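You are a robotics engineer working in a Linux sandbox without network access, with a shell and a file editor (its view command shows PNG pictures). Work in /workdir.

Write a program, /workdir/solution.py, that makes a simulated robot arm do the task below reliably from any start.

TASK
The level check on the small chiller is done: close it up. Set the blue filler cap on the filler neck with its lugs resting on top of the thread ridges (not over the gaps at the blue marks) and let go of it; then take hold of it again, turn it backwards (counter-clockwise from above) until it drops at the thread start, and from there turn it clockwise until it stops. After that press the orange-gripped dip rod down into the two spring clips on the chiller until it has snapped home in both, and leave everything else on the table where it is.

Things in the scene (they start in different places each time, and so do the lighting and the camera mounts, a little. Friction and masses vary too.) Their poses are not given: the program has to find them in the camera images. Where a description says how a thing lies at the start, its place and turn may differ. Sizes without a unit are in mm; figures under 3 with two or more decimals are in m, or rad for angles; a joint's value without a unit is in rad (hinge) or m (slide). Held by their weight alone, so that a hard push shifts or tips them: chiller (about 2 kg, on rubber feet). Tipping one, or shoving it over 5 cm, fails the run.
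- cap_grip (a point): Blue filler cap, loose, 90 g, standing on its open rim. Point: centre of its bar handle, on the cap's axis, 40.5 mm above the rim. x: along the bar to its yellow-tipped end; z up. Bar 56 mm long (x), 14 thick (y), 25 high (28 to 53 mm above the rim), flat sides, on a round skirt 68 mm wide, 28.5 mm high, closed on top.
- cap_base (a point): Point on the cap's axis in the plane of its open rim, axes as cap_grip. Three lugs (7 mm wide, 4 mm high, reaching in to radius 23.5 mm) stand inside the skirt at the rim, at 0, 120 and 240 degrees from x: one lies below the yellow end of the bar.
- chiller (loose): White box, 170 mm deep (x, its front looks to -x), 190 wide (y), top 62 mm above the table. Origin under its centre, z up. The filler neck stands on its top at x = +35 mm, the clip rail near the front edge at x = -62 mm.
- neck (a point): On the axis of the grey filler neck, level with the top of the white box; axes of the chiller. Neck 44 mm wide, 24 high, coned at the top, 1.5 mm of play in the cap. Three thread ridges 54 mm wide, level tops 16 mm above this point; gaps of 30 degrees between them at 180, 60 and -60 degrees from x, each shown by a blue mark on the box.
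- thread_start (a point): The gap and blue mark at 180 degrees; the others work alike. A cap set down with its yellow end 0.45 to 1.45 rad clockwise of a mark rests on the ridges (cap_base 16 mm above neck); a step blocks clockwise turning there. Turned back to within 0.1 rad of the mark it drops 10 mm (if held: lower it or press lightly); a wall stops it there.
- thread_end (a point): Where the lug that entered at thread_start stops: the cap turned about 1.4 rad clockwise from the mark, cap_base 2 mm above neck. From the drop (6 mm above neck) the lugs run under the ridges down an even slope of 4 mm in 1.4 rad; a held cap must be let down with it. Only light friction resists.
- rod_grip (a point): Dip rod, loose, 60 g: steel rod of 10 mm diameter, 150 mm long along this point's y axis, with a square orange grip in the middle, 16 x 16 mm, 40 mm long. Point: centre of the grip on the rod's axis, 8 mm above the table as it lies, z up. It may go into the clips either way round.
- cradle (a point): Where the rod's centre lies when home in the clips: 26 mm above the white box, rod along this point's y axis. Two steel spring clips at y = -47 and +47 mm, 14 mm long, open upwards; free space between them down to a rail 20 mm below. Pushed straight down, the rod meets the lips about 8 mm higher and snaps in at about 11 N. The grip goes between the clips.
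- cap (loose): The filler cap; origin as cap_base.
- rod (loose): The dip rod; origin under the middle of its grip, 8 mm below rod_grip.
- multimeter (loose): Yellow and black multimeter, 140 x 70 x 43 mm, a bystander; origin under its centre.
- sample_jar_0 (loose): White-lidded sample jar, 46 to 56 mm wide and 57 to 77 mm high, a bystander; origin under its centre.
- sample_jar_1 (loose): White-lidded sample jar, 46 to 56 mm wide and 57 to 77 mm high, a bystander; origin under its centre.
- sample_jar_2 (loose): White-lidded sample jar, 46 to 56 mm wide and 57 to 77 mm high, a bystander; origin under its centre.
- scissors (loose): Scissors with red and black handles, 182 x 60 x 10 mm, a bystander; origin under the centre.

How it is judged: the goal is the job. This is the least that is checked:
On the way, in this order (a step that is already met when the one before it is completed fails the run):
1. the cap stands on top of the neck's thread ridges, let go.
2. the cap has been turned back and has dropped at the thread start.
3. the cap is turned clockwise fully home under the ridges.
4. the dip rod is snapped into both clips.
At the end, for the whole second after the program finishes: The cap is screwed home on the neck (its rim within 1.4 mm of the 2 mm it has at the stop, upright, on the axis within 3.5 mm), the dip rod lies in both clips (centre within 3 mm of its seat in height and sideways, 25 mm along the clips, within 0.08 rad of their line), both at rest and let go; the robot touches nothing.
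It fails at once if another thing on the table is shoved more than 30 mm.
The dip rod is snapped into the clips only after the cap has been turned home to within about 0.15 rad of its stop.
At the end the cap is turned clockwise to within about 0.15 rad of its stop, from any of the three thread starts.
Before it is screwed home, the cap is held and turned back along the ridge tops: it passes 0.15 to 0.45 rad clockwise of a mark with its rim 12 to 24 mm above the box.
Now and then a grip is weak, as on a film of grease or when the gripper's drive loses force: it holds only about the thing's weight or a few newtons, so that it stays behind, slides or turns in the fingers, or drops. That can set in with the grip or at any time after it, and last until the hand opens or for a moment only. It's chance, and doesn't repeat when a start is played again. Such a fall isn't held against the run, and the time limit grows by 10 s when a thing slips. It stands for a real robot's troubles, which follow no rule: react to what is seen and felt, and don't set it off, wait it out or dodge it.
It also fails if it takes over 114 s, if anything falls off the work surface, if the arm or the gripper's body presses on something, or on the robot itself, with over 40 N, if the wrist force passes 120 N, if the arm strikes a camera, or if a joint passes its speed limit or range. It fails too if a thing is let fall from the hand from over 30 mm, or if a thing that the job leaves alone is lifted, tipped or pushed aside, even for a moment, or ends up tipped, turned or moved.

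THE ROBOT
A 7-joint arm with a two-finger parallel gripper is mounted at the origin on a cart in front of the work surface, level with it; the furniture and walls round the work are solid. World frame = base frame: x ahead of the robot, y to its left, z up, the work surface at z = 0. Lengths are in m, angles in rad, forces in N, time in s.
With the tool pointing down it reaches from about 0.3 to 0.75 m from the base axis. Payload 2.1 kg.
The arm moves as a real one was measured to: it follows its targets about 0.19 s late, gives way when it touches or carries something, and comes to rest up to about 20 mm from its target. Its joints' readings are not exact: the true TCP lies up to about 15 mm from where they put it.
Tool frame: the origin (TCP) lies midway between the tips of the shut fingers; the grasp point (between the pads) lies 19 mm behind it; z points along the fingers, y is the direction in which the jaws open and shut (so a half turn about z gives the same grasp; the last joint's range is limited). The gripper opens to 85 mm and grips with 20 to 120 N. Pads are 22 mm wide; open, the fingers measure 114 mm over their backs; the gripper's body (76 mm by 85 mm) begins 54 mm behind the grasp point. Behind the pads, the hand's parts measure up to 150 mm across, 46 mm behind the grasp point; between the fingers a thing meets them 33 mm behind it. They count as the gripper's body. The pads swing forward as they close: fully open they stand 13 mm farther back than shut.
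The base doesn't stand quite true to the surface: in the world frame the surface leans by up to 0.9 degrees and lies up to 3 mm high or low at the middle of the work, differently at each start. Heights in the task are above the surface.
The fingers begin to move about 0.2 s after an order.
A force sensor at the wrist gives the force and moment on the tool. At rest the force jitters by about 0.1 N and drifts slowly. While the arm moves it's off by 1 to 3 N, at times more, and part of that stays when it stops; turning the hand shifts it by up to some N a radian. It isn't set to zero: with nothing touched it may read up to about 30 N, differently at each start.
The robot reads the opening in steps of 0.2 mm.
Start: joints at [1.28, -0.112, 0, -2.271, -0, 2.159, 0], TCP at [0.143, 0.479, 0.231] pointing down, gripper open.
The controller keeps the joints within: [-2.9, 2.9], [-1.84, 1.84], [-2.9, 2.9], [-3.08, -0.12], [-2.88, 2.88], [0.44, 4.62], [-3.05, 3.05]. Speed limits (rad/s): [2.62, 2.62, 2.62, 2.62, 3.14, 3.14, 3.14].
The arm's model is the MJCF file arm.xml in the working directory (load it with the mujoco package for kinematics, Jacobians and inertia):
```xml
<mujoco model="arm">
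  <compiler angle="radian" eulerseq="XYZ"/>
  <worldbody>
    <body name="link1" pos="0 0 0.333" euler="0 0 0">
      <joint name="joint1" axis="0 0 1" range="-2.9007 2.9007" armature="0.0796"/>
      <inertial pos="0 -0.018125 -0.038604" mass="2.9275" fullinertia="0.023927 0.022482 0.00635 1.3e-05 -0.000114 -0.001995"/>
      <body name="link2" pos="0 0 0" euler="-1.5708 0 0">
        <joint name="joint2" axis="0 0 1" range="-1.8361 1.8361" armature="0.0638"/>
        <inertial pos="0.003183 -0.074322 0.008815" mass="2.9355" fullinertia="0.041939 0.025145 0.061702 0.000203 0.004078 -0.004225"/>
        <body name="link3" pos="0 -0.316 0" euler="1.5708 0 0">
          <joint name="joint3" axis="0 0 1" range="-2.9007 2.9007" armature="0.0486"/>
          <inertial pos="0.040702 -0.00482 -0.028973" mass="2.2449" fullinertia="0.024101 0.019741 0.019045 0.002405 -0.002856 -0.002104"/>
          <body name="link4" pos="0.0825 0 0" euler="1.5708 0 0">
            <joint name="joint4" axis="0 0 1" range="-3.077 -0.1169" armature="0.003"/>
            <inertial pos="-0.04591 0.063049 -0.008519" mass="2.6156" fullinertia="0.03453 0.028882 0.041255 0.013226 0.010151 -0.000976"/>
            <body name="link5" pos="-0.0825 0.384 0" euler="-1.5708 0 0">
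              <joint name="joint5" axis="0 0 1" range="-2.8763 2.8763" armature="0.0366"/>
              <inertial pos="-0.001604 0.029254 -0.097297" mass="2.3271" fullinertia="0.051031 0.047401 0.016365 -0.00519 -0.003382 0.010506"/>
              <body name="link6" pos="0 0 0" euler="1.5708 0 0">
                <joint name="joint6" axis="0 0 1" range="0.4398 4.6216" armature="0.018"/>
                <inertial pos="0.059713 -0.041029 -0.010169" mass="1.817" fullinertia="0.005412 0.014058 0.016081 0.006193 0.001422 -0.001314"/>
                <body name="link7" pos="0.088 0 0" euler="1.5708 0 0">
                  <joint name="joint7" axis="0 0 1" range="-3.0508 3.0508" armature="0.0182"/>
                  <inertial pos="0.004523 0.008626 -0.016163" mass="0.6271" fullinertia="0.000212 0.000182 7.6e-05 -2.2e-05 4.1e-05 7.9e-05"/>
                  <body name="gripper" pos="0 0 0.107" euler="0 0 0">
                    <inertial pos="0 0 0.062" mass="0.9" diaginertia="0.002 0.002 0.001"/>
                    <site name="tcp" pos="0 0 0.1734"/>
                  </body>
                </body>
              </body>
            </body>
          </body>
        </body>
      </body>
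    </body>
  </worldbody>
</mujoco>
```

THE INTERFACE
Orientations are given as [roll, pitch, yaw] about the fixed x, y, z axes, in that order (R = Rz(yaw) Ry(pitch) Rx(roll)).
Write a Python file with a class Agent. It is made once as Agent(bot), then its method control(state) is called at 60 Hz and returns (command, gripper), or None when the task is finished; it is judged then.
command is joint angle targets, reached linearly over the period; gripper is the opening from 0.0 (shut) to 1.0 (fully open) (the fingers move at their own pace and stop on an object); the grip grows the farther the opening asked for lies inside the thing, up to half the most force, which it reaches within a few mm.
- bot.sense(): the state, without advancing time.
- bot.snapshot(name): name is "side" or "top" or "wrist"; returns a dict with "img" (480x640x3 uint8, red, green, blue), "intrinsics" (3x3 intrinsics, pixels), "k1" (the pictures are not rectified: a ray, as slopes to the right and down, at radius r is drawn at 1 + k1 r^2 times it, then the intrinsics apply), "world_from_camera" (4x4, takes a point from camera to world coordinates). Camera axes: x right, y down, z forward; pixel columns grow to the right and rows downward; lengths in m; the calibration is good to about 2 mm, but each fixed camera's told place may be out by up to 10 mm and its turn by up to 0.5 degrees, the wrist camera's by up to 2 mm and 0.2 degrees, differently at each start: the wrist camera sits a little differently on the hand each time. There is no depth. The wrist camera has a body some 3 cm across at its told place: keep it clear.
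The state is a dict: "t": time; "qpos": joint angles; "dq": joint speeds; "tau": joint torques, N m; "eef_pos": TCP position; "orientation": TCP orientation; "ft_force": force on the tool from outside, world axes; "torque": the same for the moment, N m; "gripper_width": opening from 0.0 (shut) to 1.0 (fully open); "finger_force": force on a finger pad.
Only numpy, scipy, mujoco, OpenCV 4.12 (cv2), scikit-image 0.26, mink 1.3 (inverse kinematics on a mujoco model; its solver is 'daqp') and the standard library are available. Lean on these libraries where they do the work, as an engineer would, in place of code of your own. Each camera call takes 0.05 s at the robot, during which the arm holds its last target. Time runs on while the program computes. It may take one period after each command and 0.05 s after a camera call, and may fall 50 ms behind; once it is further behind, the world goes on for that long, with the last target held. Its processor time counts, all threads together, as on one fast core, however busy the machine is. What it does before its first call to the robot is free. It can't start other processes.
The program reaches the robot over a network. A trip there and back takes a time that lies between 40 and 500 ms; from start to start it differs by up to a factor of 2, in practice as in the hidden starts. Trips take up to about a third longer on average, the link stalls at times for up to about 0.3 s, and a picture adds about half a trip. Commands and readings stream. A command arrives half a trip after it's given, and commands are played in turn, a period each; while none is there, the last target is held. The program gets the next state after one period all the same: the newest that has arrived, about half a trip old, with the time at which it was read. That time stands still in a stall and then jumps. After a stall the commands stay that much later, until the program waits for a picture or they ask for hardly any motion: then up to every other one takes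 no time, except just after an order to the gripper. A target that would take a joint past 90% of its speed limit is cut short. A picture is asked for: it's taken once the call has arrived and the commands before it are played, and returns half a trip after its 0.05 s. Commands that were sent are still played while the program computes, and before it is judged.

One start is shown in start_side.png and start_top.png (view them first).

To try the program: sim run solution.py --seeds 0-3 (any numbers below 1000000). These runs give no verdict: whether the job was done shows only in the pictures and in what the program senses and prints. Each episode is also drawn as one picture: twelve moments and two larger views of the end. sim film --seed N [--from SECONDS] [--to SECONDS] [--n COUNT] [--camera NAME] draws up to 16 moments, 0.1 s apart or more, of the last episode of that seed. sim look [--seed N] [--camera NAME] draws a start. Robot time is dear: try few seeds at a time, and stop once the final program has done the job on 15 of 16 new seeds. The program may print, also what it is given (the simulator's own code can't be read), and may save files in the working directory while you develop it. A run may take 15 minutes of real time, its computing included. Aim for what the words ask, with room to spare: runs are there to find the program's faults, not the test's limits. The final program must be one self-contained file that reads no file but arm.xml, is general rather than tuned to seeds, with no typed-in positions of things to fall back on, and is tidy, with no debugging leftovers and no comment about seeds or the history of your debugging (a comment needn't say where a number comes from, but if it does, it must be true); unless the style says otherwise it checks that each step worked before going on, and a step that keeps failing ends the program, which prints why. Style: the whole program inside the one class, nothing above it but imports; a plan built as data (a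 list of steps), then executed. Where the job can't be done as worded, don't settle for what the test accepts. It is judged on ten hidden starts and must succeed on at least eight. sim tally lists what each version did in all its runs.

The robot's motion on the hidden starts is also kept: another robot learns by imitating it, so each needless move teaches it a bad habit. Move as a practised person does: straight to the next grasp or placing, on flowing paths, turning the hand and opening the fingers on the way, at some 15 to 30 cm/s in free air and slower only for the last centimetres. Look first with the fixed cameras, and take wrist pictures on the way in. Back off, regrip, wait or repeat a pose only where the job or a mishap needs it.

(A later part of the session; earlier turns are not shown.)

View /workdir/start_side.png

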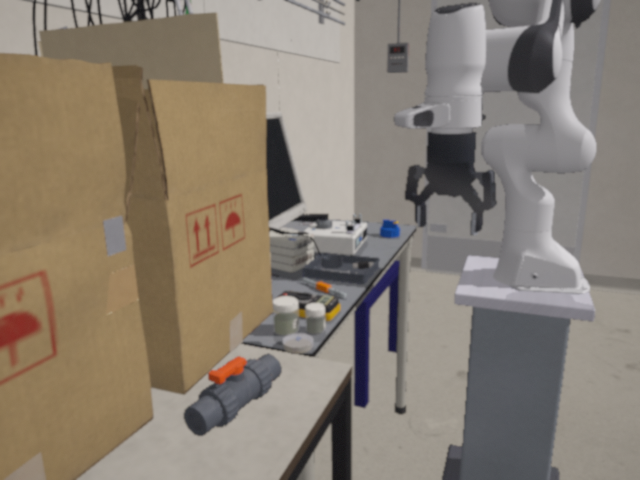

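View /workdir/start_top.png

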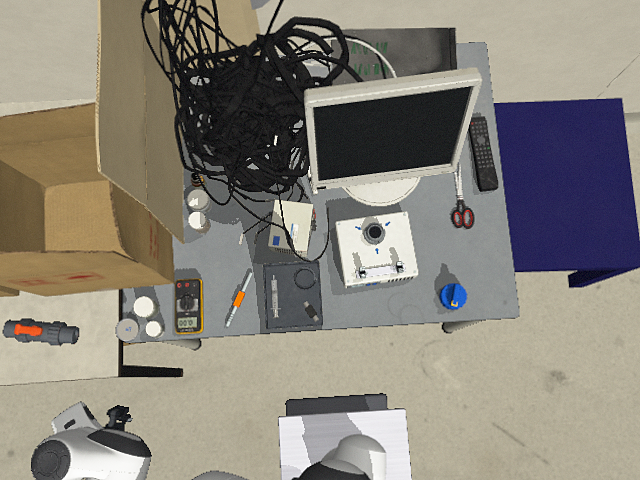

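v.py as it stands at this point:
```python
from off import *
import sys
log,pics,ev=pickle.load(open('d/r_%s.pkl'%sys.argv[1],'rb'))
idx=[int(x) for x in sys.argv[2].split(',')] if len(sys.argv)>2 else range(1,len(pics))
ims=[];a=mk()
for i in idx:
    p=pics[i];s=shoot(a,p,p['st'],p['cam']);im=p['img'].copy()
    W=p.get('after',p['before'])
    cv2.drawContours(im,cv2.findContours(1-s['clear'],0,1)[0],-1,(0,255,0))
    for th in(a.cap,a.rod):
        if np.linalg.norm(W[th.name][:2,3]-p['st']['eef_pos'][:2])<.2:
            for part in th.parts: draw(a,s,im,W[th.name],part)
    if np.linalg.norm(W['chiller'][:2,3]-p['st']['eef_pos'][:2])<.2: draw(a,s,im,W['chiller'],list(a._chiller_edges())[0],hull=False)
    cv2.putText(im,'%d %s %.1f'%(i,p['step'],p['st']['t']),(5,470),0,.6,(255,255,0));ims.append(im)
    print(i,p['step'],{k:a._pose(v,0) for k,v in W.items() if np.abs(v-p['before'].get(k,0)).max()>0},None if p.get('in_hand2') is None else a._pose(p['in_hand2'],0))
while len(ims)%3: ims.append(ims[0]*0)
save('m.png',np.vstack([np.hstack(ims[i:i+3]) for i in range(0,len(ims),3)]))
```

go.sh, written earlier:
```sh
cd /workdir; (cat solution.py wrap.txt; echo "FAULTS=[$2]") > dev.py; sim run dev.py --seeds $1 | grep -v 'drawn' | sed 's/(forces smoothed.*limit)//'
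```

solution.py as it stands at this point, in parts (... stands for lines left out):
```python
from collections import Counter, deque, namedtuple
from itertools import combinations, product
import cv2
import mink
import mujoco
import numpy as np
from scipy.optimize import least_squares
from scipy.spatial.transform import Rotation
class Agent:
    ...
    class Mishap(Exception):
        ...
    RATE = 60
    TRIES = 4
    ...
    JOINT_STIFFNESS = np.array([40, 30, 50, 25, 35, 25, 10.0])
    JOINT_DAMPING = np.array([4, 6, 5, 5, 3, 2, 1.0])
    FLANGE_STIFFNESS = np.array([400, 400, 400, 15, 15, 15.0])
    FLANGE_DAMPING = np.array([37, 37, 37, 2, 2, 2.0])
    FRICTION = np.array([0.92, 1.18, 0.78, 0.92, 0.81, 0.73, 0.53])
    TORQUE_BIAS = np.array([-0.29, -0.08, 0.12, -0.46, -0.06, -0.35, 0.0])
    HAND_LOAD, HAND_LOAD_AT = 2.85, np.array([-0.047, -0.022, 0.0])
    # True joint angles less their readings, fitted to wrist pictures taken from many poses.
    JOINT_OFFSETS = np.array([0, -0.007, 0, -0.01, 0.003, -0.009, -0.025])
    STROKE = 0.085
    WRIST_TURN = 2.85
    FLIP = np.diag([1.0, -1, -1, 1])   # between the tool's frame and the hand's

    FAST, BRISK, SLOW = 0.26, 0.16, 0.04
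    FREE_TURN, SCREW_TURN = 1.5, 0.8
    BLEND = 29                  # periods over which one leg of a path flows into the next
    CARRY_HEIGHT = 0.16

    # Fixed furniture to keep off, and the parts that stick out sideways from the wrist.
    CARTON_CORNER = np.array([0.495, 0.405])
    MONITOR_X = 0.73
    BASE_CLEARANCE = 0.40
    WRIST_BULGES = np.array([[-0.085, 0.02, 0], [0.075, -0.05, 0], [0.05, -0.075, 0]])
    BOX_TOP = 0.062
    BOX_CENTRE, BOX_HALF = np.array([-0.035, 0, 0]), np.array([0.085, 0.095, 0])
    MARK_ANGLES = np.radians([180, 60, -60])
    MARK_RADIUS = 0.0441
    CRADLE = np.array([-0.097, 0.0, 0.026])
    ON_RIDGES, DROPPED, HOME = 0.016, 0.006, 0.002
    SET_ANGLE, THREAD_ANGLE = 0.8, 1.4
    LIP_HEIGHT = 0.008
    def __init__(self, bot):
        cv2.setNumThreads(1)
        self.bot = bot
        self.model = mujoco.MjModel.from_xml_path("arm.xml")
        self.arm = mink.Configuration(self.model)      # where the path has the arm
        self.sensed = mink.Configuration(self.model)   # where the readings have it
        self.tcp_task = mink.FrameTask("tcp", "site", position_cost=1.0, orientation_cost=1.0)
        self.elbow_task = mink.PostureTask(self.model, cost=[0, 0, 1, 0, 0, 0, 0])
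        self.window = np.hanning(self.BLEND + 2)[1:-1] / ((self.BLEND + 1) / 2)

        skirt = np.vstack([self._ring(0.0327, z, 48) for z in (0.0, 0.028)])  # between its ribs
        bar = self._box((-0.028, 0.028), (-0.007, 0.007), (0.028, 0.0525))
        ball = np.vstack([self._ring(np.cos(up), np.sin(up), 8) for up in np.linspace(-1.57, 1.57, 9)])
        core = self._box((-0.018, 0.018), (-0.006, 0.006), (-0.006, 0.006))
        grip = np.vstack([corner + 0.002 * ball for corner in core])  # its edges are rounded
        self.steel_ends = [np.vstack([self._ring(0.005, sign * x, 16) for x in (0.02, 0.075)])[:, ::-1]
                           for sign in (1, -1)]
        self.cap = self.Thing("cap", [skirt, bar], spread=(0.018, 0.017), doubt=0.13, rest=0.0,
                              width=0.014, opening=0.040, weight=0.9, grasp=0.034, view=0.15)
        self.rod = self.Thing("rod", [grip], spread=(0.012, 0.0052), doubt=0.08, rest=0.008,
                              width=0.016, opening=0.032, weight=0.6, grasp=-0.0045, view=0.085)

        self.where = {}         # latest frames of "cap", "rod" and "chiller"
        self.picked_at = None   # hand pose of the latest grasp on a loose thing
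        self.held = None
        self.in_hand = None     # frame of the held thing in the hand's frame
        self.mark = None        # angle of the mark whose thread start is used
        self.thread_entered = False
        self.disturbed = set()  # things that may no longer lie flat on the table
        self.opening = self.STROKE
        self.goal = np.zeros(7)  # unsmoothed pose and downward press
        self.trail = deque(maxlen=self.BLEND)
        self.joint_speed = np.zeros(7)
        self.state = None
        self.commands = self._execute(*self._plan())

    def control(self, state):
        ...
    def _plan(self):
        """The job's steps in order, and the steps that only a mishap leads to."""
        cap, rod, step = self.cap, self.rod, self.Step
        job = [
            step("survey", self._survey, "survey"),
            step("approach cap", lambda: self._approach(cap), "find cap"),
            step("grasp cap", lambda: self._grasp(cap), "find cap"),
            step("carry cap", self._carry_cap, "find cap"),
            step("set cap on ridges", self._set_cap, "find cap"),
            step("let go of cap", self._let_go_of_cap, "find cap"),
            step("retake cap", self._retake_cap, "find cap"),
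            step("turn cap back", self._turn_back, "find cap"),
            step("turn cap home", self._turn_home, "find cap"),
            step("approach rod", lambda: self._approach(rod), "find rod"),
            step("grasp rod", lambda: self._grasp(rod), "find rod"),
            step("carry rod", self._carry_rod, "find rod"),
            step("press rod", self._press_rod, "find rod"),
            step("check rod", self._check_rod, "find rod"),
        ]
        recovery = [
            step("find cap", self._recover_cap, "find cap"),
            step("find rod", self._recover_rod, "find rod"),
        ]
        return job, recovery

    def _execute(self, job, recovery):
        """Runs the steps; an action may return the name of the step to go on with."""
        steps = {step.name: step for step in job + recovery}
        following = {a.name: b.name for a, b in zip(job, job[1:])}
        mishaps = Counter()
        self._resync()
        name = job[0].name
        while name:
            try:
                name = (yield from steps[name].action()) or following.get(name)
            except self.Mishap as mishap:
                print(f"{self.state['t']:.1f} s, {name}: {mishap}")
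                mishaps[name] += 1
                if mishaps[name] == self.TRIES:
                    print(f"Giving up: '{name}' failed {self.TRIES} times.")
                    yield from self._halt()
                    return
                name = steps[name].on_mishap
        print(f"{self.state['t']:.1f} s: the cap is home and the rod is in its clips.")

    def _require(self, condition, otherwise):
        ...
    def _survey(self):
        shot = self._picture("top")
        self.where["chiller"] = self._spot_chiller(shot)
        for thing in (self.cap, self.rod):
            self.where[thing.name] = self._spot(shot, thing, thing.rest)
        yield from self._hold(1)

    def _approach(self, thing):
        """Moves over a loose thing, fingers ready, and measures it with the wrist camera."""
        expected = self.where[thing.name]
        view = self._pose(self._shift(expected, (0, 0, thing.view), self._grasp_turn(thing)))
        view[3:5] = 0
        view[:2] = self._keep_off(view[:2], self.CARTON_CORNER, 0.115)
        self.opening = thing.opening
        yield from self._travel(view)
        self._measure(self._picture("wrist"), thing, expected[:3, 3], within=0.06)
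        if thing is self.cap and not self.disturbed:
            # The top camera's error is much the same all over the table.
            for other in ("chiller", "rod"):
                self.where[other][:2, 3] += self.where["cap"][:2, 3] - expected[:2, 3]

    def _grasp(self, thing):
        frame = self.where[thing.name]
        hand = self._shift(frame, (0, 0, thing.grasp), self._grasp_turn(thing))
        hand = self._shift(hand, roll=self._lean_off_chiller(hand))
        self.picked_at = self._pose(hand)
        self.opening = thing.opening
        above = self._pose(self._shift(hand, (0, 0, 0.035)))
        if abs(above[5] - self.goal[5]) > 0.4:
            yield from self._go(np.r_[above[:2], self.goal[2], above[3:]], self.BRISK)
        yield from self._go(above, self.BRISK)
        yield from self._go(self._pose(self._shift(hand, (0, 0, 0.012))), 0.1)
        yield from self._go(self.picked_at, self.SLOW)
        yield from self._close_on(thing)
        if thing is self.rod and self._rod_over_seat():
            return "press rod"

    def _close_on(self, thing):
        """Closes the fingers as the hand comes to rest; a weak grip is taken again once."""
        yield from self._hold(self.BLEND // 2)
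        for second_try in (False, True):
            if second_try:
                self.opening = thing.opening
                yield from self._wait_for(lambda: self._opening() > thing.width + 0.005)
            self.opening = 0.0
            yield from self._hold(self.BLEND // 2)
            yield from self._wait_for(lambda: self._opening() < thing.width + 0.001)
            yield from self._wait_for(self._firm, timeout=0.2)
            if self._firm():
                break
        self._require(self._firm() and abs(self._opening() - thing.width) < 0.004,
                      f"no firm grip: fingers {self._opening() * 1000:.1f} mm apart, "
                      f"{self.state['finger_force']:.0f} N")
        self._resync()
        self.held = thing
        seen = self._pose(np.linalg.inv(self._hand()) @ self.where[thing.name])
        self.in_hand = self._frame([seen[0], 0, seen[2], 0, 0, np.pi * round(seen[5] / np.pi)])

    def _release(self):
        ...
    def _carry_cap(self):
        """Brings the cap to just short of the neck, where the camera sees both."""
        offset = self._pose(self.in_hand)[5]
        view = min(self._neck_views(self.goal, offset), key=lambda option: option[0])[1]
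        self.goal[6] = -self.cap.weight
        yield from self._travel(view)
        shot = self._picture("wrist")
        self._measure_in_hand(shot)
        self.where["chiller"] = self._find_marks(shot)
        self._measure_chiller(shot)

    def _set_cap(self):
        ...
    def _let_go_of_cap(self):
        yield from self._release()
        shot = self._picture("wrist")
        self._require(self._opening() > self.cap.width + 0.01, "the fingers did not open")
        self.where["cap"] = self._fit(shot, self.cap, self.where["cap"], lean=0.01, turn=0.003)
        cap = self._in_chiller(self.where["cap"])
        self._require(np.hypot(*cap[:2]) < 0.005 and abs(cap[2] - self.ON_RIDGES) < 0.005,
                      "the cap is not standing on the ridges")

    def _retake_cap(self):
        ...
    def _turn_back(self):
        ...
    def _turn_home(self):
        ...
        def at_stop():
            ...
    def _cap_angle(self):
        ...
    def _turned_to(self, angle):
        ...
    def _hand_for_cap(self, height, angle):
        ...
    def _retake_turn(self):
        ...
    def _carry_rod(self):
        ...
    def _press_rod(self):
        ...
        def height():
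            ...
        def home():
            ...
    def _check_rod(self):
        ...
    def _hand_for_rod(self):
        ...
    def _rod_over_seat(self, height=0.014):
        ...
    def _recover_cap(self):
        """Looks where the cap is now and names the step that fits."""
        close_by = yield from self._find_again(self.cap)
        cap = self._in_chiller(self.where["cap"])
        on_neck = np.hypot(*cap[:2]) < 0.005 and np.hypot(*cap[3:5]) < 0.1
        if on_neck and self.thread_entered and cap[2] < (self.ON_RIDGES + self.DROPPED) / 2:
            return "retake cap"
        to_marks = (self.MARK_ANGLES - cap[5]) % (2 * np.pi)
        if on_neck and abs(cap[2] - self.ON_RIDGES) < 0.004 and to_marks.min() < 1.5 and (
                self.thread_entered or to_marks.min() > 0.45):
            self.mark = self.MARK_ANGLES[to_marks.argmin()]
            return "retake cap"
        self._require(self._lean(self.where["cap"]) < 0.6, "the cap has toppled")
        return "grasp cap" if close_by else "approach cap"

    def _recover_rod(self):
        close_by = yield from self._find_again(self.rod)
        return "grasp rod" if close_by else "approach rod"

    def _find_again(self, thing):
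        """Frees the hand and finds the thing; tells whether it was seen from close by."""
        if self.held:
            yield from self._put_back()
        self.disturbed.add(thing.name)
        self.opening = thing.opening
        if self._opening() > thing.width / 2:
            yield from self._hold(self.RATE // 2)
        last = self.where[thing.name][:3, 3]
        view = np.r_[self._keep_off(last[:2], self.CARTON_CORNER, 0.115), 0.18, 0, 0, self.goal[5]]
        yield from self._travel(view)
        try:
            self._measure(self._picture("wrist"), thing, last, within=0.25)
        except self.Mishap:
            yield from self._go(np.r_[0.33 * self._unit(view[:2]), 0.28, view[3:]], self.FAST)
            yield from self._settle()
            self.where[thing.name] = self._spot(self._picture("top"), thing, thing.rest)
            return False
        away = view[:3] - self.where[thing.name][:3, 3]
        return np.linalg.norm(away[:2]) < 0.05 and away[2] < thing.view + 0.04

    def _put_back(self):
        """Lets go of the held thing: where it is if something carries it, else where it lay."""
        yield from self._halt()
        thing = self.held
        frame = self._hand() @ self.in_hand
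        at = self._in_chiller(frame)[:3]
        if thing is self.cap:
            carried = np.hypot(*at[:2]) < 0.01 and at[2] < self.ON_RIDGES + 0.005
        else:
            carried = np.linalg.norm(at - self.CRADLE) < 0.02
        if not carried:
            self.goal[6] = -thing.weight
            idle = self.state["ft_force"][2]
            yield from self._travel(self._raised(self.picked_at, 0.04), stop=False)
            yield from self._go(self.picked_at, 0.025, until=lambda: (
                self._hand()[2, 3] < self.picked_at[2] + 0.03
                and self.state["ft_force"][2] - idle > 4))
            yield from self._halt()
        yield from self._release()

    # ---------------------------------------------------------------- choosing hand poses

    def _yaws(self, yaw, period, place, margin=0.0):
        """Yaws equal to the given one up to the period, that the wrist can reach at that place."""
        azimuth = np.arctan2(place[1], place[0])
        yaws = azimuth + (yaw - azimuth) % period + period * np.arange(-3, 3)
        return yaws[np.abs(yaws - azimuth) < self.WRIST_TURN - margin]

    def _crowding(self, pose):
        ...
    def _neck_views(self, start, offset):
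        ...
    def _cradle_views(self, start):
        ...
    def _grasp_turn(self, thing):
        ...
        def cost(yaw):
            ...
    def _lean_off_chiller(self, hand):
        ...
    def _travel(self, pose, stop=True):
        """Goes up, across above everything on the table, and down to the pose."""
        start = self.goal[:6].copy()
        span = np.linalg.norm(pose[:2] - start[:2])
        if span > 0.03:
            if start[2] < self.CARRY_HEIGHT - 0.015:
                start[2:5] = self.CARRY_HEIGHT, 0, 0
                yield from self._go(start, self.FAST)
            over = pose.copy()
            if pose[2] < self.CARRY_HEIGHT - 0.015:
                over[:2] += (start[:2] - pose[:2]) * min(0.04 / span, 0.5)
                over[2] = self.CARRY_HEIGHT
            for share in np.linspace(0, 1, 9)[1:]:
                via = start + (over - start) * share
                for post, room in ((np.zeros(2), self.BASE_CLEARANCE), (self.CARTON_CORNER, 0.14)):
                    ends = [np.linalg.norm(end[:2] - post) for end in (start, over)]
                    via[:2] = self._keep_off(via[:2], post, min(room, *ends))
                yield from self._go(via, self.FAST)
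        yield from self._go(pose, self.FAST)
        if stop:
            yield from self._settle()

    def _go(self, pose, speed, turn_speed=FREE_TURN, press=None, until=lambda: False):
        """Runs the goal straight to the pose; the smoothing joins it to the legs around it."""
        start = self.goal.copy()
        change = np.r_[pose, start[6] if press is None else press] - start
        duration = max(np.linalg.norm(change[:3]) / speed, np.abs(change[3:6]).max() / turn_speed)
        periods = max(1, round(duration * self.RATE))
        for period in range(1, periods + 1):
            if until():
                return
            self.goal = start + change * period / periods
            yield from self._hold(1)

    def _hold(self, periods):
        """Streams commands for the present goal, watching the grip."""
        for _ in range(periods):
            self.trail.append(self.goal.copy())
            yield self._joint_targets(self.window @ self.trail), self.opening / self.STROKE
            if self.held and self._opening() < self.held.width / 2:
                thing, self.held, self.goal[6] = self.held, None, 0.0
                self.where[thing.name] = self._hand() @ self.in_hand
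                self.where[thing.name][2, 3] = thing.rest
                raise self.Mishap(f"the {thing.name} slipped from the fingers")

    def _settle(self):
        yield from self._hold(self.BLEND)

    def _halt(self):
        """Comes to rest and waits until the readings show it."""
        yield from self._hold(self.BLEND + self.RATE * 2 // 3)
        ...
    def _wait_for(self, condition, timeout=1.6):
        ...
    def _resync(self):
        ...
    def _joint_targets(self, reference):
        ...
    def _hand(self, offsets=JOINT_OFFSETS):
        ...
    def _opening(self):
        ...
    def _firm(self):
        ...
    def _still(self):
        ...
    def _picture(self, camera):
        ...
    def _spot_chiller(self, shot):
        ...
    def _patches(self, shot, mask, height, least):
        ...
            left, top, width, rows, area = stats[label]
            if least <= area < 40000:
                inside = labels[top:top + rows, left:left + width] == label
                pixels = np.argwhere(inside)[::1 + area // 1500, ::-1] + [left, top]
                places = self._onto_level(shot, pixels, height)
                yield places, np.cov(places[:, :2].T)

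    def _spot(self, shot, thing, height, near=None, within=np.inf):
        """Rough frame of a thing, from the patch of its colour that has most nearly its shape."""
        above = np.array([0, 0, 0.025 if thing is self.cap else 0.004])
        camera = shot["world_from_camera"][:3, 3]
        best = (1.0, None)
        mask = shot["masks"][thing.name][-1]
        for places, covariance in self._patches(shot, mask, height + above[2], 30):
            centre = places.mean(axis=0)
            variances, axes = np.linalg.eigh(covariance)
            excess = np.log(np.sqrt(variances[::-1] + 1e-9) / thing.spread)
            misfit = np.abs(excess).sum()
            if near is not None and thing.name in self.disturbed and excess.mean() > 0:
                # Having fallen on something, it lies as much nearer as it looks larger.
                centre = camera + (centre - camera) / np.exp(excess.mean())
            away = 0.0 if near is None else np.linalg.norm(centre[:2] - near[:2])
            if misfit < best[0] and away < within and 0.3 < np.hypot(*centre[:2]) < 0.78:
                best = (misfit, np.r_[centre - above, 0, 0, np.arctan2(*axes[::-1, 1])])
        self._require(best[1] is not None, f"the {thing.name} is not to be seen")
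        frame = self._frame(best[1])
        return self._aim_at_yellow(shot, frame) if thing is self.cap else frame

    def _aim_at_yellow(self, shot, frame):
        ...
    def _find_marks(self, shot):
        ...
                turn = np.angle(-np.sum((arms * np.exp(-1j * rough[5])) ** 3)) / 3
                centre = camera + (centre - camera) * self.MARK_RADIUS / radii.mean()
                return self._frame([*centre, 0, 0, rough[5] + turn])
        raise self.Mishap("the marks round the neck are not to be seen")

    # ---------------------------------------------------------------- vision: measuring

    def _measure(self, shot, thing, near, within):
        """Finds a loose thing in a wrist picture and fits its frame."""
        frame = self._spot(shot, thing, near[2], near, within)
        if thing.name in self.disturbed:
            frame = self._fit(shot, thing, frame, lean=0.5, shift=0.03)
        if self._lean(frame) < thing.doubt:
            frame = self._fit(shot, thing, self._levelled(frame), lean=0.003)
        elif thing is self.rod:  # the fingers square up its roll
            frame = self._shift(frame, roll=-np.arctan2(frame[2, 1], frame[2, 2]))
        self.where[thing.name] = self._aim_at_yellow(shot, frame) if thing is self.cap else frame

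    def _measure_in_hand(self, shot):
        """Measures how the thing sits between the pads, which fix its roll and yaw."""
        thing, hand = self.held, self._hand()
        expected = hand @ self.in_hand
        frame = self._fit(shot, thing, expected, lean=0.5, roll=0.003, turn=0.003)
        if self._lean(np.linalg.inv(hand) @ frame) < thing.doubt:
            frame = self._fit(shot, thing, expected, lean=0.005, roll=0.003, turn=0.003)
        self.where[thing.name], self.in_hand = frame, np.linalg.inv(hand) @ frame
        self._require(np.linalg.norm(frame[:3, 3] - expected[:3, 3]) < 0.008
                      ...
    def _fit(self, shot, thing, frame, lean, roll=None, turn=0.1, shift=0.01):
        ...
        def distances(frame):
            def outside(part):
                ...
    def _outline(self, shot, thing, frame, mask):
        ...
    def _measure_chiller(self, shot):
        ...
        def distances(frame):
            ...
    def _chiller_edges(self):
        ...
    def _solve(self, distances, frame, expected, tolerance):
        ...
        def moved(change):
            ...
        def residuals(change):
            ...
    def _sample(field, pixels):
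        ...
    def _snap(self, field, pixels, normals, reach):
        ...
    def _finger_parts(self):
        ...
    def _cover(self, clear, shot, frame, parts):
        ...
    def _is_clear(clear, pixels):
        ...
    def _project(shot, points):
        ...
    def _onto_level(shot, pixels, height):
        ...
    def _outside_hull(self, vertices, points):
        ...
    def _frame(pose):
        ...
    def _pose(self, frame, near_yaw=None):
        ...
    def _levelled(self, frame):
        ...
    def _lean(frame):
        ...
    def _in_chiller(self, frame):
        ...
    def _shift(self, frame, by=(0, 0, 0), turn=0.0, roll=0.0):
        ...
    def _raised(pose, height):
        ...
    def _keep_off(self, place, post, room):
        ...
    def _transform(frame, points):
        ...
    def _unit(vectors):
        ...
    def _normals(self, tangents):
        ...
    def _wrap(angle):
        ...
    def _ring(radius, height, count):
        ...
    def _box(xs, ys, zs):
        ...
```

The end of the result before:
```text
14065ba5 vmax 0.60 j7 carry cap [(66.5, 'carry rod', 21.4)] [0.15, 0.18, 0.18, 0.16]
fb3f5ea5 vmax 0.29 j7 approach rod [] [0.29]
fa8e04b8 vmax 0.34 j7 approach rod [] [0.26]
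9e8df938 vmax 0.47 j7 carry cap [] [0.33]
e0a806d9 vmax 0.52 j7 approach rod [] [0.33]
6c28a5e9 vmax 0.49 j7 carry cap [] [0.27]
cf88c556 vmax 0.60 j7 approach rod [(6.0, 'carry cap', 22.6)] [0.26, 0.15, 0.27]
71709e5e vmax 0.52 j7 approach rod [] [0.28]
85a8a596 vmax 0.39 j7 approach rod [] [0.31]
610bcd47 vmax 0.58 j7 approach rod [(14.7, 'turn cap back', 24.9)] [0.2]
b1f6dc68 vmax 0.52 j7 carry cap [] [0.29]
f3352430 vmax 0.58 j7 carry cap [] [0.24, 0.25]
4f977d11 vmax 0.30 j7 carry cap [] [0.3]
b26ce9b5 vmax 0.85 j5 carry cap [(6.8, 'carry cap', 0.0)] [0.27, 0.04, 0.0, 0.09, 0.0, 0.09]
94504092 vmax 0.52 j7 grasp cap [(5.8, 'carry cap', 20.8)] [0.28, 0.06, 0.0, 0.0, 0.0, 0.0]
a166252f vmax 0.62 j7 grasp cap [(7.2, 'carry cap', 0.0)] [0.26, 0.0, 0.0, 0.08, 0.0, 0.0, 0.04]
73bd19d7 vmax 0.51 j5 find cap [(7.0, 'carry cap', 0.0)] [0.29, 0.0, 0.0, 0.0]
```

```bash
cd /workdir; python - <<'E'
s=open('solution.py').read()
def rep(a,b):
    global s
    assert a in s,a
    s=s.replace(a,b)
def between(a,b,new):
    global s
    i=s.index(a);j=s.index(b,i);s=s[:i]+new+s[j:]
rep('''        duration = max(np.linalg.norm(change[:3]) / speed, np.abs(change[3:6]).max() / turn_speed)
''','''        duration = max(np.linalg.norm(change[:3]) / speed, np.hypot(*change[3:5]) / self.LEAN_SPEED,
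                       abs(change[5]) / turn_speed)
''')
rep("FREE_TURN, SCREW_TURN = 1.5, 0.8","FREE_TURN, SCREW_TURN, LEAN_SPEED = 1.5, 0.8, 0.5")
between("            if self.held and self._opening() <","    def _settle",'''            self._watch_grip()

    def _watch_grip(self):
        if self.held and self._opening() < self.held.width / 2:
            thing, self.held, self.goal[6] = self.held, None, 0.0
            self.where[thing.name] = self._hand() @ self.in_hand
            self.where[thing.name][2, 3] = thing.rest
            raise self.Mishap(f"the {thing.name} slipped from the fingers")

''')
rep("        self._resync()\n        red, green","        self._resync()\n        self._watch_grip()\n        red, green")
rep('''        self._require(self._lean(self.where["cap"]) < 0.6, "the cap has toppled")
''','')
rep('''        self.where[thing.name] = self._aim_at_yellow(shot, frame) if thing is self.cap else frame

    def _measure_in_hand''','''        self.where[thing.name] = self._aim_at_yellow(shot, frame) if thing is self.cap else frame
        if thing is self.cap and thing.name in self.disturbed:
            self._require(self._lean(frame) < 0.6 and self._yellow_on_top(shot),
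                          "the cap has toppled, and this program cannot right it")

    def _yellow_on_top(self, shot):
        tip = self._box(np.arange(0.016, 0.0305, 0.001), np.arange(-0.009, 0.0095, 0.001), [0.05])
        pixels = self._project(shot, self._transform(self.where["cap"], tip[None]))
        return np.mean(self._sample(shot["yellow"], pixels) > 0.1) > 0.12

    def _measure_in_hand''')
between("        last = self.where[thing.name][:3, 3]","        away = view[:3]",'''        last = self.where[thing.name][:3, 3]
        # Standing a little past it keeps the fingers out of the way of the camera.
        place = last[:2] + 0.02 * np.array([np.cos(self.goal[5]), np.sin(self.goal[5])])
        view = np.r_[self._keep_off(place, self.CARTON_CORNER, 0.115), 0.18, 0, 0, self.goal[5]]
        yield from self._travel(view)
        shot = self._picture("wrist")
        try:
            rough = self._spot(shot, thing, last[2], last, within=0.25)
        except self.Mishap:
            yield from self._go(np.r_[0.33 * self._unit(view[:2]), 0.28, view[3:]], self.FAST)
            yield from self._settle()
            self.where[thing.name] = self._spot(self._picture("top"), thing, thing.rest)
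            return False
        self.where[thing.name] = rough
        self._measure(shot, thing, rough)
''')
rep('''    def _measure(self, shot, thing, near, within):
        """Finds a loose thing in a wrist picture and fits its frame."""
        frame = self._spot(shot, thing, near[2], near, within)
''','''    def _measure(self, shot, thing, frame):
        """Refines the rough frame of a loose thing in a wrist picture."""
''')
rep('''        self._measure(self._picture("wrist"), thing, expected[:3, 3], within=0.06)
''','''        shot = self._picture("wrist")
        self._measure(shot, thing, self._spot(shot, thing, expected[:3, 3], within=0.06))
''')
rep("self._spot(shot, thing, last[2], last, within=0.25)","self._spot(shot, thing, last, within=0.25)")
rep("self._spot(shot, thing, thing.rest)","self._spot(shot, thing)")
rep('''self._spot(self._picture("top"), thing, thing.rest)''','''self._spot(self._picture("top"), thing)''')
rep("def _spot(self, shot, thing, height, near=None","def _spot(self, shot, thing, near=None")
rep('''        above = np.array([0, 0, 0.025''','''        height = thing.rest if near is None else near[2]
        above = np.array([0, 0, 0.025''')
open('solution.py','w').write(s)
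E
python - <<'E'
import pickle
for k,t0,t1 in(('94504092',5.6,7.2),('14065ba5',66.3,73),('610bcd47',14.5,21),('cf88c556',5.8,6.7)):
    log=pickle.load(open('/workdir/d/r_%s.pkl'%k,'rb'))[0];L=[l for l in log if t0<l[0]['t']<t1]
    print(k,[(round(l[0]['t'],1),round(l[0]['finger_force'],1),round(l[0]['gripper_width']*85,1)) for l in L[::len(L)//12]])
E
sh go.sh 18-21 "dict(step='carry rod',at=1.3,dur=.25,w=22)"
```

```text
94504092 [(5.6, 59.6, 12.6), (5.7, 59.4, 12.6), (5.9, 19.1, 13.5), (5.9, 18.9, 13.5), (6.1, 18.9, 13.5), (6.3, 18.9, 13.5), (6.4, 18.9, 13.5), (6.5, 18.9, 13.5), (6.7, 18.9, 13.5), (6.8, 18.9, 13.5), (6.9, 18.9, 13.5), (7.1, 18.9, 13.5), (7.2, 18.9, 13.5)]
14065ba5 [(66.3, 60.6, 14.4), (66.9, 10.7, 15.7), (67.4, 10.7, 15.7), (67.8, 10.7, 15.7), (68.3, 10.7, 15.7), (68.8, 10.7, 15.7), (69.3, 10.7, 15.7), (70.6, 10.7, 15.7), (71.1, 10.7, 15.7), (71.5, 10.7, 15.7), (72.0, 65.5, 14.2), (72.5, 66.3, 14.2), (73.0, 0.0, 31.9)]
610bcd47 [(14.5, 61.0, 12.6), (15.0, 3.7, 13.9), (15.5, 3.7, 13.9), (16.1, 64.4, 12.6), (16.6, 65.0, 12.6), (17.1, 65.0, 12.6), (17.7, 64.7, 12.6), (18.2, 64.5, 12.6), (18.8, 64.5, 12.6), (19.3, 64.2, 12.6), (19.8, 64.2, 12.6), (20.4, 64.2, 12.6), (20.9, 0.0, 40.0)]
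cf88c556 [(5.8, 58.1, 12.6), (5.9, 58.9, 12.6), (5.9, 28.3, 13.3), (6.0, 13.4, 13.7), (6.1, 12.6, 13.7), (6.1, 12.6, 13.7), (6.2, 12.6, 13.7), (6.3, 12.6, 13.7), (6.4, 12.3, 13.7), (6.4, 11.2, 13.7), (6.5, 9.5, 13.7), (6.5, 1.0, 13.0), (6.6, 0.0, 0.4)]
seed 18: ran (41.58 s, 0.4 s of it while the program computed)
  peaks : {'wrist_N': 27.26, 'joint_speed': 0.52}
  printed:
    INJECT 23.4417 {'step': 'carry rod', 'at': 1.3, 'dur': 0.25, 'w': 22, 'seen': 79, 'n': 15}
    24.8 s, carry rod: the rod slipped from the fingers
    30.7 s, grasp rod: no firm grip: fingers 0.0 mm apart, 3 N
    40.0 s: the cap is home and the rod is in its clips.
    log c5a2bd09 survey@0.0 approach_cap@0.4 grasp_cap@3.3 carry_cap@5.3 set_cap_on_ridges@8.4 let_go_of_cap@10.4 retake_cap@11.7 turn_cap_back@12.6 turn_cap_home@14.7 approach_rod@18.4 grasp_rod@20.4 carry_rod@22.2 find_rod@24.8 approach_rod@25.9 grasp_rod@27.2 find_rod@30.7 grasp_rod@32.2 carry_rod@34.1 press_rod@35.8 check_rod@38.7
seed 19: stopped at 39.13 s: the arm or the gripper's body pressed on something with over 40 N (gripper body on power_unit_1_c2) (39.13 s, 0.19 s of it while the program computed)
  peaks : {'wrist_N': 41.4, 'joint_speed': 0.5}
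  printed:
    INJECT 27.2667 {'step': 'carry rod', 'at': 1.3, 'dur': 0.25, 'w': 22, 'seen': 79, 'n': 15}
    28.2 s, carry rod: the rod slipped from the fingers
    34.4 s, grasp rod: no firm grip: fingers -0.0 mm apart, 16 N
seed 20: ran (49.17 s, 0.25 s of it while the program computed)
  peaks : {'wrist_N': 34.78, 'joint_speed': 0.52}
  printed:
    INJECT 23.4917 {'step': 'carry rod', 'at': 1.3, 'dur': 0.25, 'w': 22, 'seen': 79, 'n': 15}
    24.9 s, carry rod: the rod slipped from the fingers
    31.2 s, grasp rod: no firm grip: fingers 0.0 mm apart, 13 N
    36.3 s, grasp rod: no firm grip: fingers 0.0 mm apart, 12 N
    41.4 s, grasp rod: no firm grip: fingers 0.0 mm apart, 12 N
    46.4 s, grasp rod: no firm grip: fingers 0.0 mm apart, 13 N
    Giving up: 'grasp rod' failed 4 times.
    log 6d0164a7 survey@0.0 approach_cap@0.5 grasp_cap@3.2 carry_cap@5.2 set_cap_on_ridges@8.5 let_go_of_cap@10.5 retake_cap@11.8 turn_cap_back@12.7 turn_cap_home@14.7 approach_rod@18.4 grasp_rod@20.5 carry_rod@22.2 find_rod@24.9 approach_rod@25.9 grasp_rod@27.5 find_rod@31.2 grasp_rod@32.6 find_rod@36.3 grasp_rod@37.7 find_rod@41.4 grasp_rod@42.9
seed 21: ran (37.25 s, 0.42 s of it while the program computed)
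  peaks : {'wrist_N': 27.53, 'joint_speed': 0.59}
  printed:
    INJECT 25.725 {'step': 'carry rod', 'at': 1.3, 'dur': 0.25, 'w': 22, 'seen': 79, 'n': 15}
    26.9 s, carry rod: the rod slipped from the fingers
    35.7 s: the cap is home and the rod is in its clips.
    log c1f0d006 survey@0.0 approach_cap@0.5 grasp_cap@3.1 carry_cap@5.2 set_cap_on_ridges@9.4 let_go_of_cap@11.6 retake_cap@12.9 turn_cap_back@13.9 turn_cap_home@15.9 approach_rod@19.7 grasp_rod@22.6 carry_rod@24.5 find_rod@26.9 grasp_rod@28.0 carry_rod@30.0 press_rod@31.5 check_rod@34.3
4 run
```

```bash
cd /workdir; python v.py c5a2bd09 5,6,7 | cut -c1-150; mv m.png m1.png; python v.py 6d0164a7 5,6,7 | cut -c1-150;  python -c "
import cv2,numpy as np
cv2.imwrite('m.png',np.vstack([cv2.imread(f) for f in ('m1.png','m.png')]))"; sim film --seed 19 --from 27 --to 39.1 --n 12 --camera wrist
```

View /workdir/m.png

```text
5 find rod {'rod': array([ 0.4925, -0.2869,  0.0746, -0.0004, -0.0015,  1.7282])} [ 0.0008  0.      0.0041  0.      0.     -3.1416]
6 approach rod {'rod': array([ 0.4919, -0.2861,  0.0763,  0.    , -0.0005,  1.73  ])} [ 0.0008  0.      0.0041  0.      0.     -3.1416]
7 find rod {'rod': array([ 0.4872, -0.292 ,  0.0762, -0.    , -0.0004,  1.7772])} [ 0.0008  0.      0.0041  0.      0.     -3.1416]
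5 find rod {'rod': array([ 0.4835, -0.2755,  0.0777, -0.0012,  0.0005,  2.3818])} [ 0.0005  0.      0.0038  0.      0.     -3.1416]
6 approach rod {'rod': array([ 0.483 , -0.2745,  0.0788, -0.0007,  0.0001,  2.3853])} [ 0.0005  0.      0.0038  0.      0.     -3.1416]
7 find rod {'rod': array([ 0.4829, -0.2747,  0.0784, -0.0009,  0.0004,  2.3779])} [ 0.0005  0.      0.0038  0.      0.     -3.1416]
picture: /workdir/pics/part_0_19.png
```

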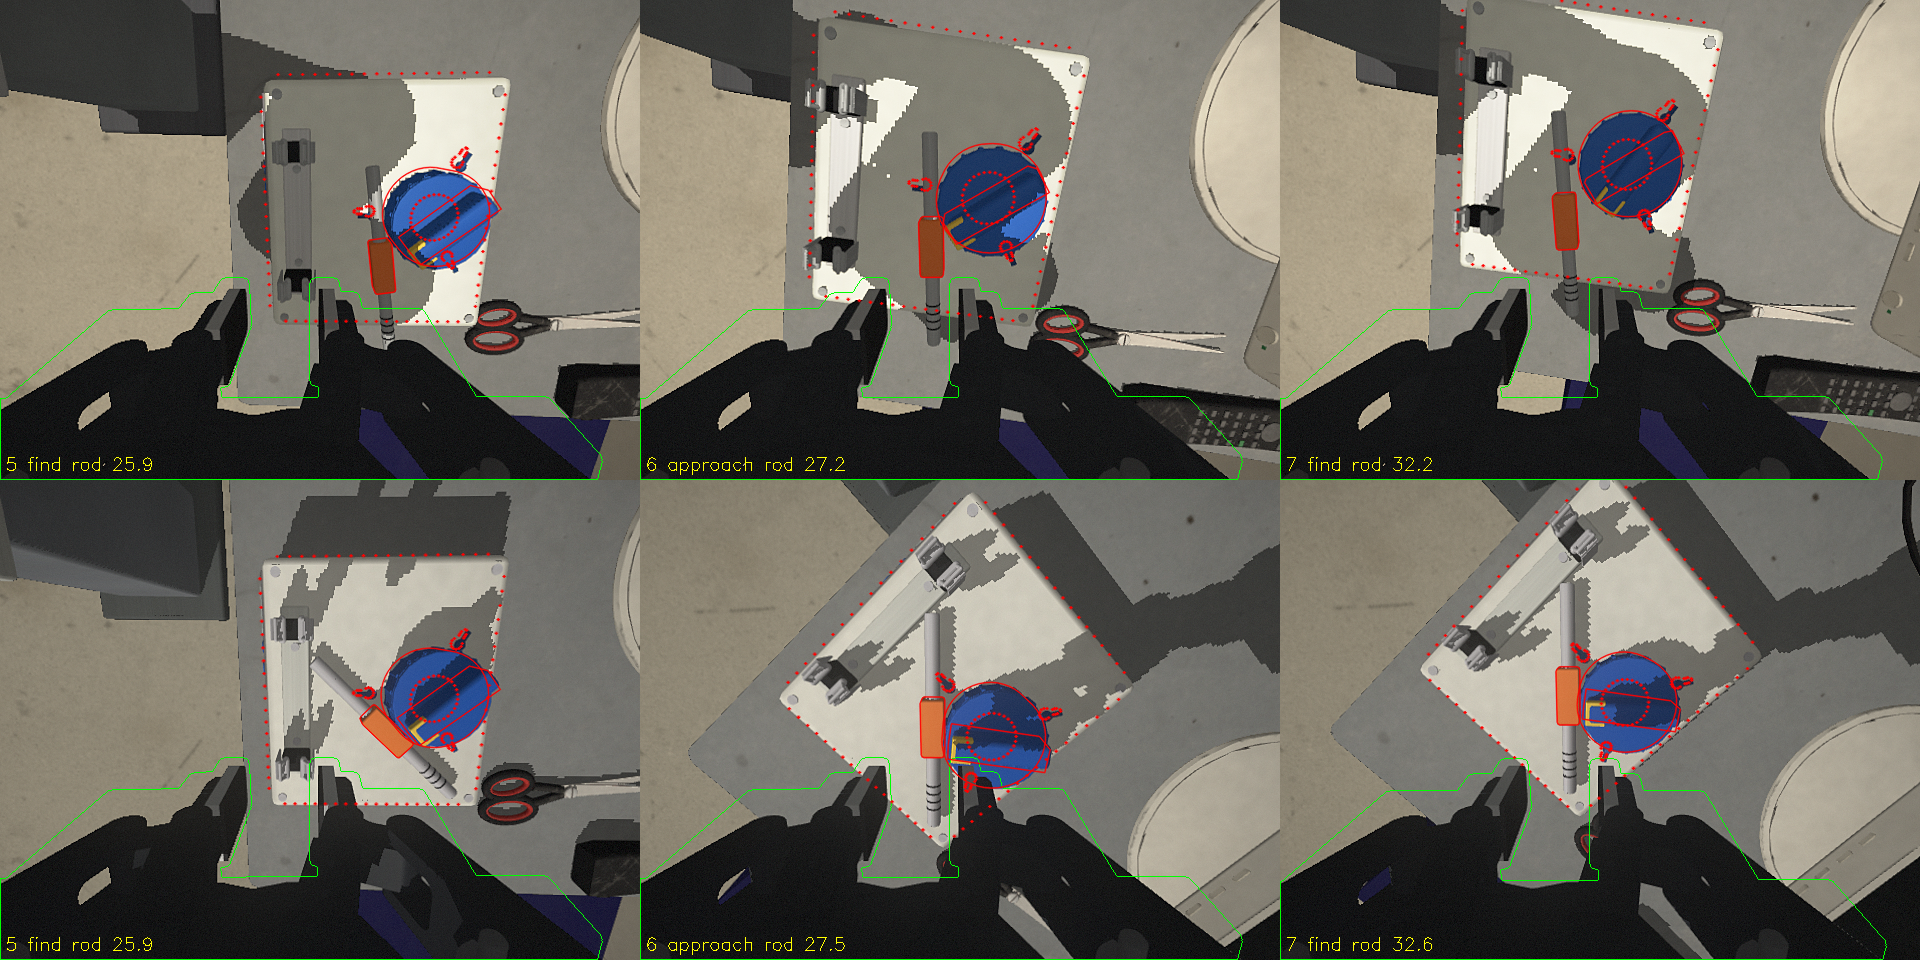

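View /workdir/pics/part_0_19.png

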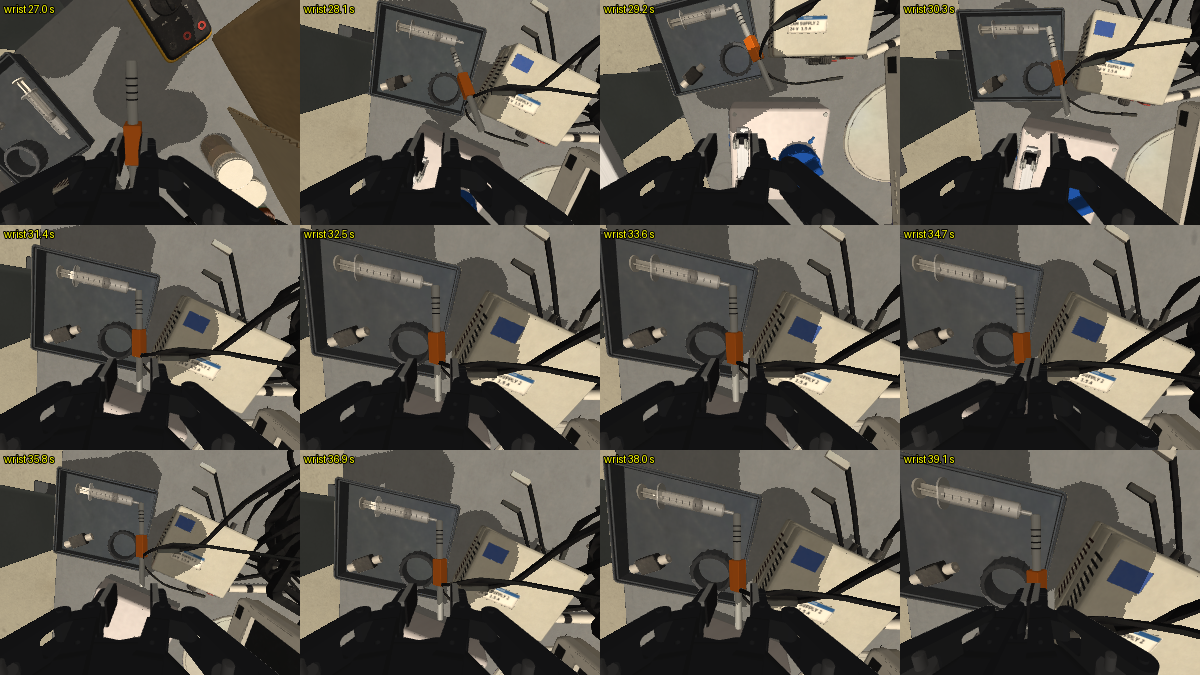

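```bash
cd /workdir; python - <<'E'
s=open('solution.py').read()
def rep(a,b):
    global s
    assert a in s,a
    s=s.replace(a,b)
def between(a,b,new):
    global s
    i=s.index(a);j=s.index(b,i);s=s[:i]+new+s[j:]
between("    def _grasp(self","    def _close_on",'''    def _grasp_cap(self):
        yield from self._grasp(self.cap)

    def _grasp_rod(self):
        if self.rod_wedged:
            return "pull rod clear"
        self.rod_wedged = "rod" in self.disturbed   # holds until the grasp has worked
        yield from self._grasp(self.rod)
        self.rod_wedged = False
        if self._rod_over_seat():
            return "press rod"

    def _grasp(self, thing, along=0.0):
        """Goes down over the thing and grips it; one that has fallen is felt for slowly."""
        hand = self._shift(self.where[thing.name], (along, 0, thing.grasp), self._grasp_turn(thing))
        hand = self._shift(hand, roll=self._lean_off_chiller(hand))
        careful = np.linalg.norm((self.where[thing.name] - self.first_lay[thing.name])[:3, 3]) > 0.02
        above, close, grasp = (self._pose(self._shift(hand, (0, 0, height)))
                               for height in (0.06 if careful else 0.035, 0.012, 0))
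        self.opening = thing.opening
        idle = self.state["ft_force"][2]

        def blocked():
            return self.state["ft_force"][2] - idle > 6

        if abs(above[5] - self.goal[5]) > 0.4:
            yield from self._go(np.r_[above[:2], self.goal[2], above[3:]], self.BRISK)
        yield from self._go(above, self.BRISK)
        yield from self._go(close, 0.03 if careful else 0.1, until=blocked)
        yield from self._go(grasp, self.SLOW, until=blocked)
        self._require(np.allclose(self.goal[:6], grasp), "something is in the way of the hand")
        yield from self._close_on(thing)

''')
rep('''    def _grasp_cap(self):
        yield from self._grasp(self.cap)

''','')
rep('lambda: self._grasp(rod)','self._grasp_rod')
rep('''            step("find rod", self._recover_rod, "find rod"),
''','''            step("find rod", self._recover_rod, "find rod"),
            step("pull rod clear", self._pull_rod_clear, "find rod"),
''')
rep('''        self.picked_at = None   # hand pose of the latest grasp on a loose thing
''','''        self.first_lay = {}     # frames in which the loose things were found, with room round them
''')
rep('''        self.opening = self.STROKE
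''','''        self.rod_wedged = False
        self.shaft_tried = None
        self.opening = self.STROKE
''')
rep('''        if thing is self.cap and not self.disturbed:''','''        self.first_lay.setdefault(thing.name, self.where[thing.name])
        if thing is self.cap and not self.disturbed:''')
rep('''        careful = np.linalg.norm((self.where[thing.name] - self.first_lay[thing.name])[:3, 3]) > 0.02
''','''        first_lay = self.first_lay.setdefault(thing.name, self.where[thing.name])
        careful = np.linalg.norm((self.where[thing.name] - first_lay)[:3, 3]) > 0.02
''')
rep('''        self.first_lay.setdefault(thing.name, self.where[thing.name])
        if thing is self.cap and not''','''        if thing is self.cap and not''')
rep('''    def _find_again(self''','''    def _pull_rod_clear(self):
        """Takes a rod whose grip cannot be reached by its shaft, and lays it where it first lay."""
        ends = self._transform(self.where["rod"], np.array([[0.05, 0, 0], [-0.05, 0, 0]]))
        avoid = self.where["chiller"][:3, 3] if self.shaft_tried is None else self.shaft_tried
        end = np.linalg.norm(ends - avoid, axis=1).argmax()
        self.shaft_tried = ends[end]
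        yield from self._grasp(self.rod._replace(width=0.01, opening=0.026), (0.05, -0.05)[end])
        self.rod_wedged, self.shaft_tried = False, None
        yield from self._put_back()
        return "approach rod"

    def _find_again(self''')
between("    def _put_back(","    # ---------------------------------------------------------------- choosing",'''    def _put_back(self):
        """Lets go of the held thing: where it is if the chiller carries it, else where it lay."""
        yield from self._halt()
        thing = self.held
        at = self._in_chiller(self._hand() @ self.in_hand)[:3]
        if thing is self.cap:
            carried = np.hypot(*at[:2]) < 0.01 and at[2] < self.ON_RIDGES + 0.006
        else:
            carried = np.linalg.norm(at - self.CRADLE) < 0.02
        if not carried:
            lay = self._pose(self.first_lay[thing.name])
            options = [self._pose(self._shift(self._frame([*lay[:5], yaw]), -self.in_hand[:3, 3]), yaw)
                       for yaw in self._yaws(lay[5], np.pi, lay)]
            down = min(options, key=lambda pose: abs(pose[5] - self.goal[5]) + self._crowding(pose))
            idle = self.state["ft_force"][2]
            self.goal[6] = -thing.weight
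            yield from self._travel(self._raised(down, 0.03), stop=False)
            yield from self._go(down, 0.025, until=lambda: (
                self._hand()[2, 3] < down[2] + 0.03 and self.state["ft_force"][2] - idle > 5))
            yield from self._halt()
        yield from self._release()

''')
rep('''            if start[2] < self.CARRY_HEIGHT - 0.015:
                start[2:5]''','''            if start[2] < self.CARRY_HEIGHT - 0.015 or np.hypot(*start[3:5]) > 0.1:
                start[2:5]''')
rep('''            if start[2] < self.CARRY_HEIGHT - 0.015 or np.hypot(*start[3:5]) > 0.1:''','''            if start[2] < self.CARRY_HEIGHT - 0.015:''')
open('solution.py','w').write(s)
E
sh go.sh 19-20 "dict(step='carry rod',at=1.3,dur=.25,w=22)"
sh go.sh 22 "dict(step='set cap on ridges',at=.75,dur=.25,w=20),dict(step='carry rod',at=2,dur=9,w=15.7),dict(step='press rod',at=0,dur=9,w=15.7)"
sh go.sh 23 "dict(step='turn cap home',at=.5,dur=9,w=19),dict(step='press rod',at=1.0,dur=9,w=15.95)"
```

```text
seed 19: ran (59.91 s, 0.3 s of it while the program computed)
  peaks : {'wrist_N': 29.93, 'joint_speed': 0.5}
  printed:
    INJECT 26.7917 {'step': 'carry rod', 'at': 1.3, 'dur': 0.25, 'w': 22, 'seen': 79, 'n': 15}
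    27.7 s, carry rod: the rod slipped from the fingers
    35.6 s, grasp rod: no firm grip: fingers -0.0 mm apart, 3 N
    58.4 s: the cap is home and the rod is in its clips.
    log 136d9eca survey@0.0 approach_cap@0.5 grasp_cap@5.1 carry_cap@7.1 set_cap_on_ridges@10.5 let_go_of_cap@12.6 retake_cap@13.8 turn_cap_back@14.8 turn_cap_home@17.0 approach_rod@20.8 grasp_rod@23.8 carry_rod@25.5 find_rod@27.7 approach_rod@29.1 grasp_rod@30.8 find_rod@35.6 approach_rod@37.2 grasp_rod@38.4 pull_rod_clear@38.4 approach_rod@47.3 grasp_rod@49.2 carry_rod@51.0 press_rod@54.2 check_rod@57.1
seed 20: ran (51.18 s, 0.27 s of it while the program computed)
  peaks : {'wrist_N': 25.57, 'joint_speed': 0.53}
  printed:
    INJECT 23.4167 {'step': 'carry rod', 'at': 1.3, 'dur': 0.25, 'w': 22, 'seen': 79, 'n': 15}
    24.8 s, carry rod: the rod slipped from the fingers
    28.5 s, grasp rod: something is in the way of the hand
    49.6 s: the cap is home and the rod is in its clips.
    log 6d0164a7 survey@0.0 approach_cap@0.5 grasp_cap@3.2 carry_cap@5.2 set_cap_on_ridges@8.4 let_go_of_cap@10.5 retake_cap@11.7 turn_cap_back@12.6 turn_cap_home@14.7 approach_rod@18.4 grasp_rod@20.4 carry_rod@22.1 find_rod@24.8 approach_rod@25.9 grasp_rod@27.4 find_rod@28.5 grasp_rod@30.4 pull_rod_clear@30.4 approach_rod@39.2 grasp_rod@41.1 carry_rod@42.9 press_rod@45.5 check_rod@48.3
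2 run
seed 22: ran (66.18 s, 0.47 s of it while the program computed)
  peaks : {'wrist_N': 29.16, 'joint_speed': 0.38}
  printed:
    INJECT 9.4 {'step': 'set cap on ridges', 'at': 0.75, 'dur': 0.25, 'w': 20, 'seen': 46, 'n': 15}
    12.2 s, set cap on ridges: the cap did not come to rest on the ridges
    INJECT 42.45 {'step': 'carry rod', 'at': 2, 'dur': 9, 'w': 15.7, 'seen': 121, 'n': 540}
    INJECT 43.05 {'step': 'press rod', 'at': 0, 'dur': 9, 'w': 15.7, 'seen': 1, 'n': 540}
    43.9 s, press rod: the grip is too weak to press with
    52.2 s, press rod: the rod slid in the fingers
    64.5 s: the cap is home and the rod is in its clips.
    log 5b307ac8 survey@0.0 approach_cap@0.5 grasp_cap@3.4 carry_cap@5.6 set_cap_on_ridges@8.6 find_cap@12.2 grasp_cap@20.6 carry_cap@22.9 set_cap_on_ridges@25.8 let_go_of_cap@27.8 retake_cap@29.1 turn_cap_back@30.1 turn_cap_home@32.2 approach_rod@36.0 grasp_rod@38.6 carry_rod@40.5 press_rod@43.0 find_rod@43.9 grasp_rod@47.6 press_rod@50.8 find_rod@52.2 grasp_rod@56.0 press_rod@59.1 check_rod@63.1
1 run
seed 23: ran (50.83 s, 0.34 s of it while the program computed)
  peaks : {'wrist_N': 30.52, 'joint_speed': 0.51}
  printed:
    INJECT 15.625 {'step': 'turn cap home', 'at': 0.5, 'dur': 9, 'w': 19, 'seen': 31, 'n': 540}
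    22.4 s, turn cap home: no stop felt at the end of the thread
    INJECT 38.35 {'step': 'press rod', 'at': 1.0, 'dur': 9, 'w': 15.95, 'seen': 61, 'n': 540}
    39.2 s, press rod: the rod slid in the fingers
    49.3 s: the cap is home and the rod is in its clips.
    log 50edd6db survey@0.0 approach_cap@0.4 grasp_cap@4.8 carry_cap@6.8 set_cap_on_ridges@9.0 let_go_of_cap@11.0 retake_cap@12.2 turn_cap_back@13.1 turn_cap_home@15.1 find_cap@22.4 retake_cap@26.0 turn_cap_home@27.7 approach_rod@29.7 grasp_rod@32.7 carry_rod@34.3 press_rod@37.2 find_rod@39.2 grasp_rod@42.9 press_rod@45.9 check_rod@48.0
1 run
```

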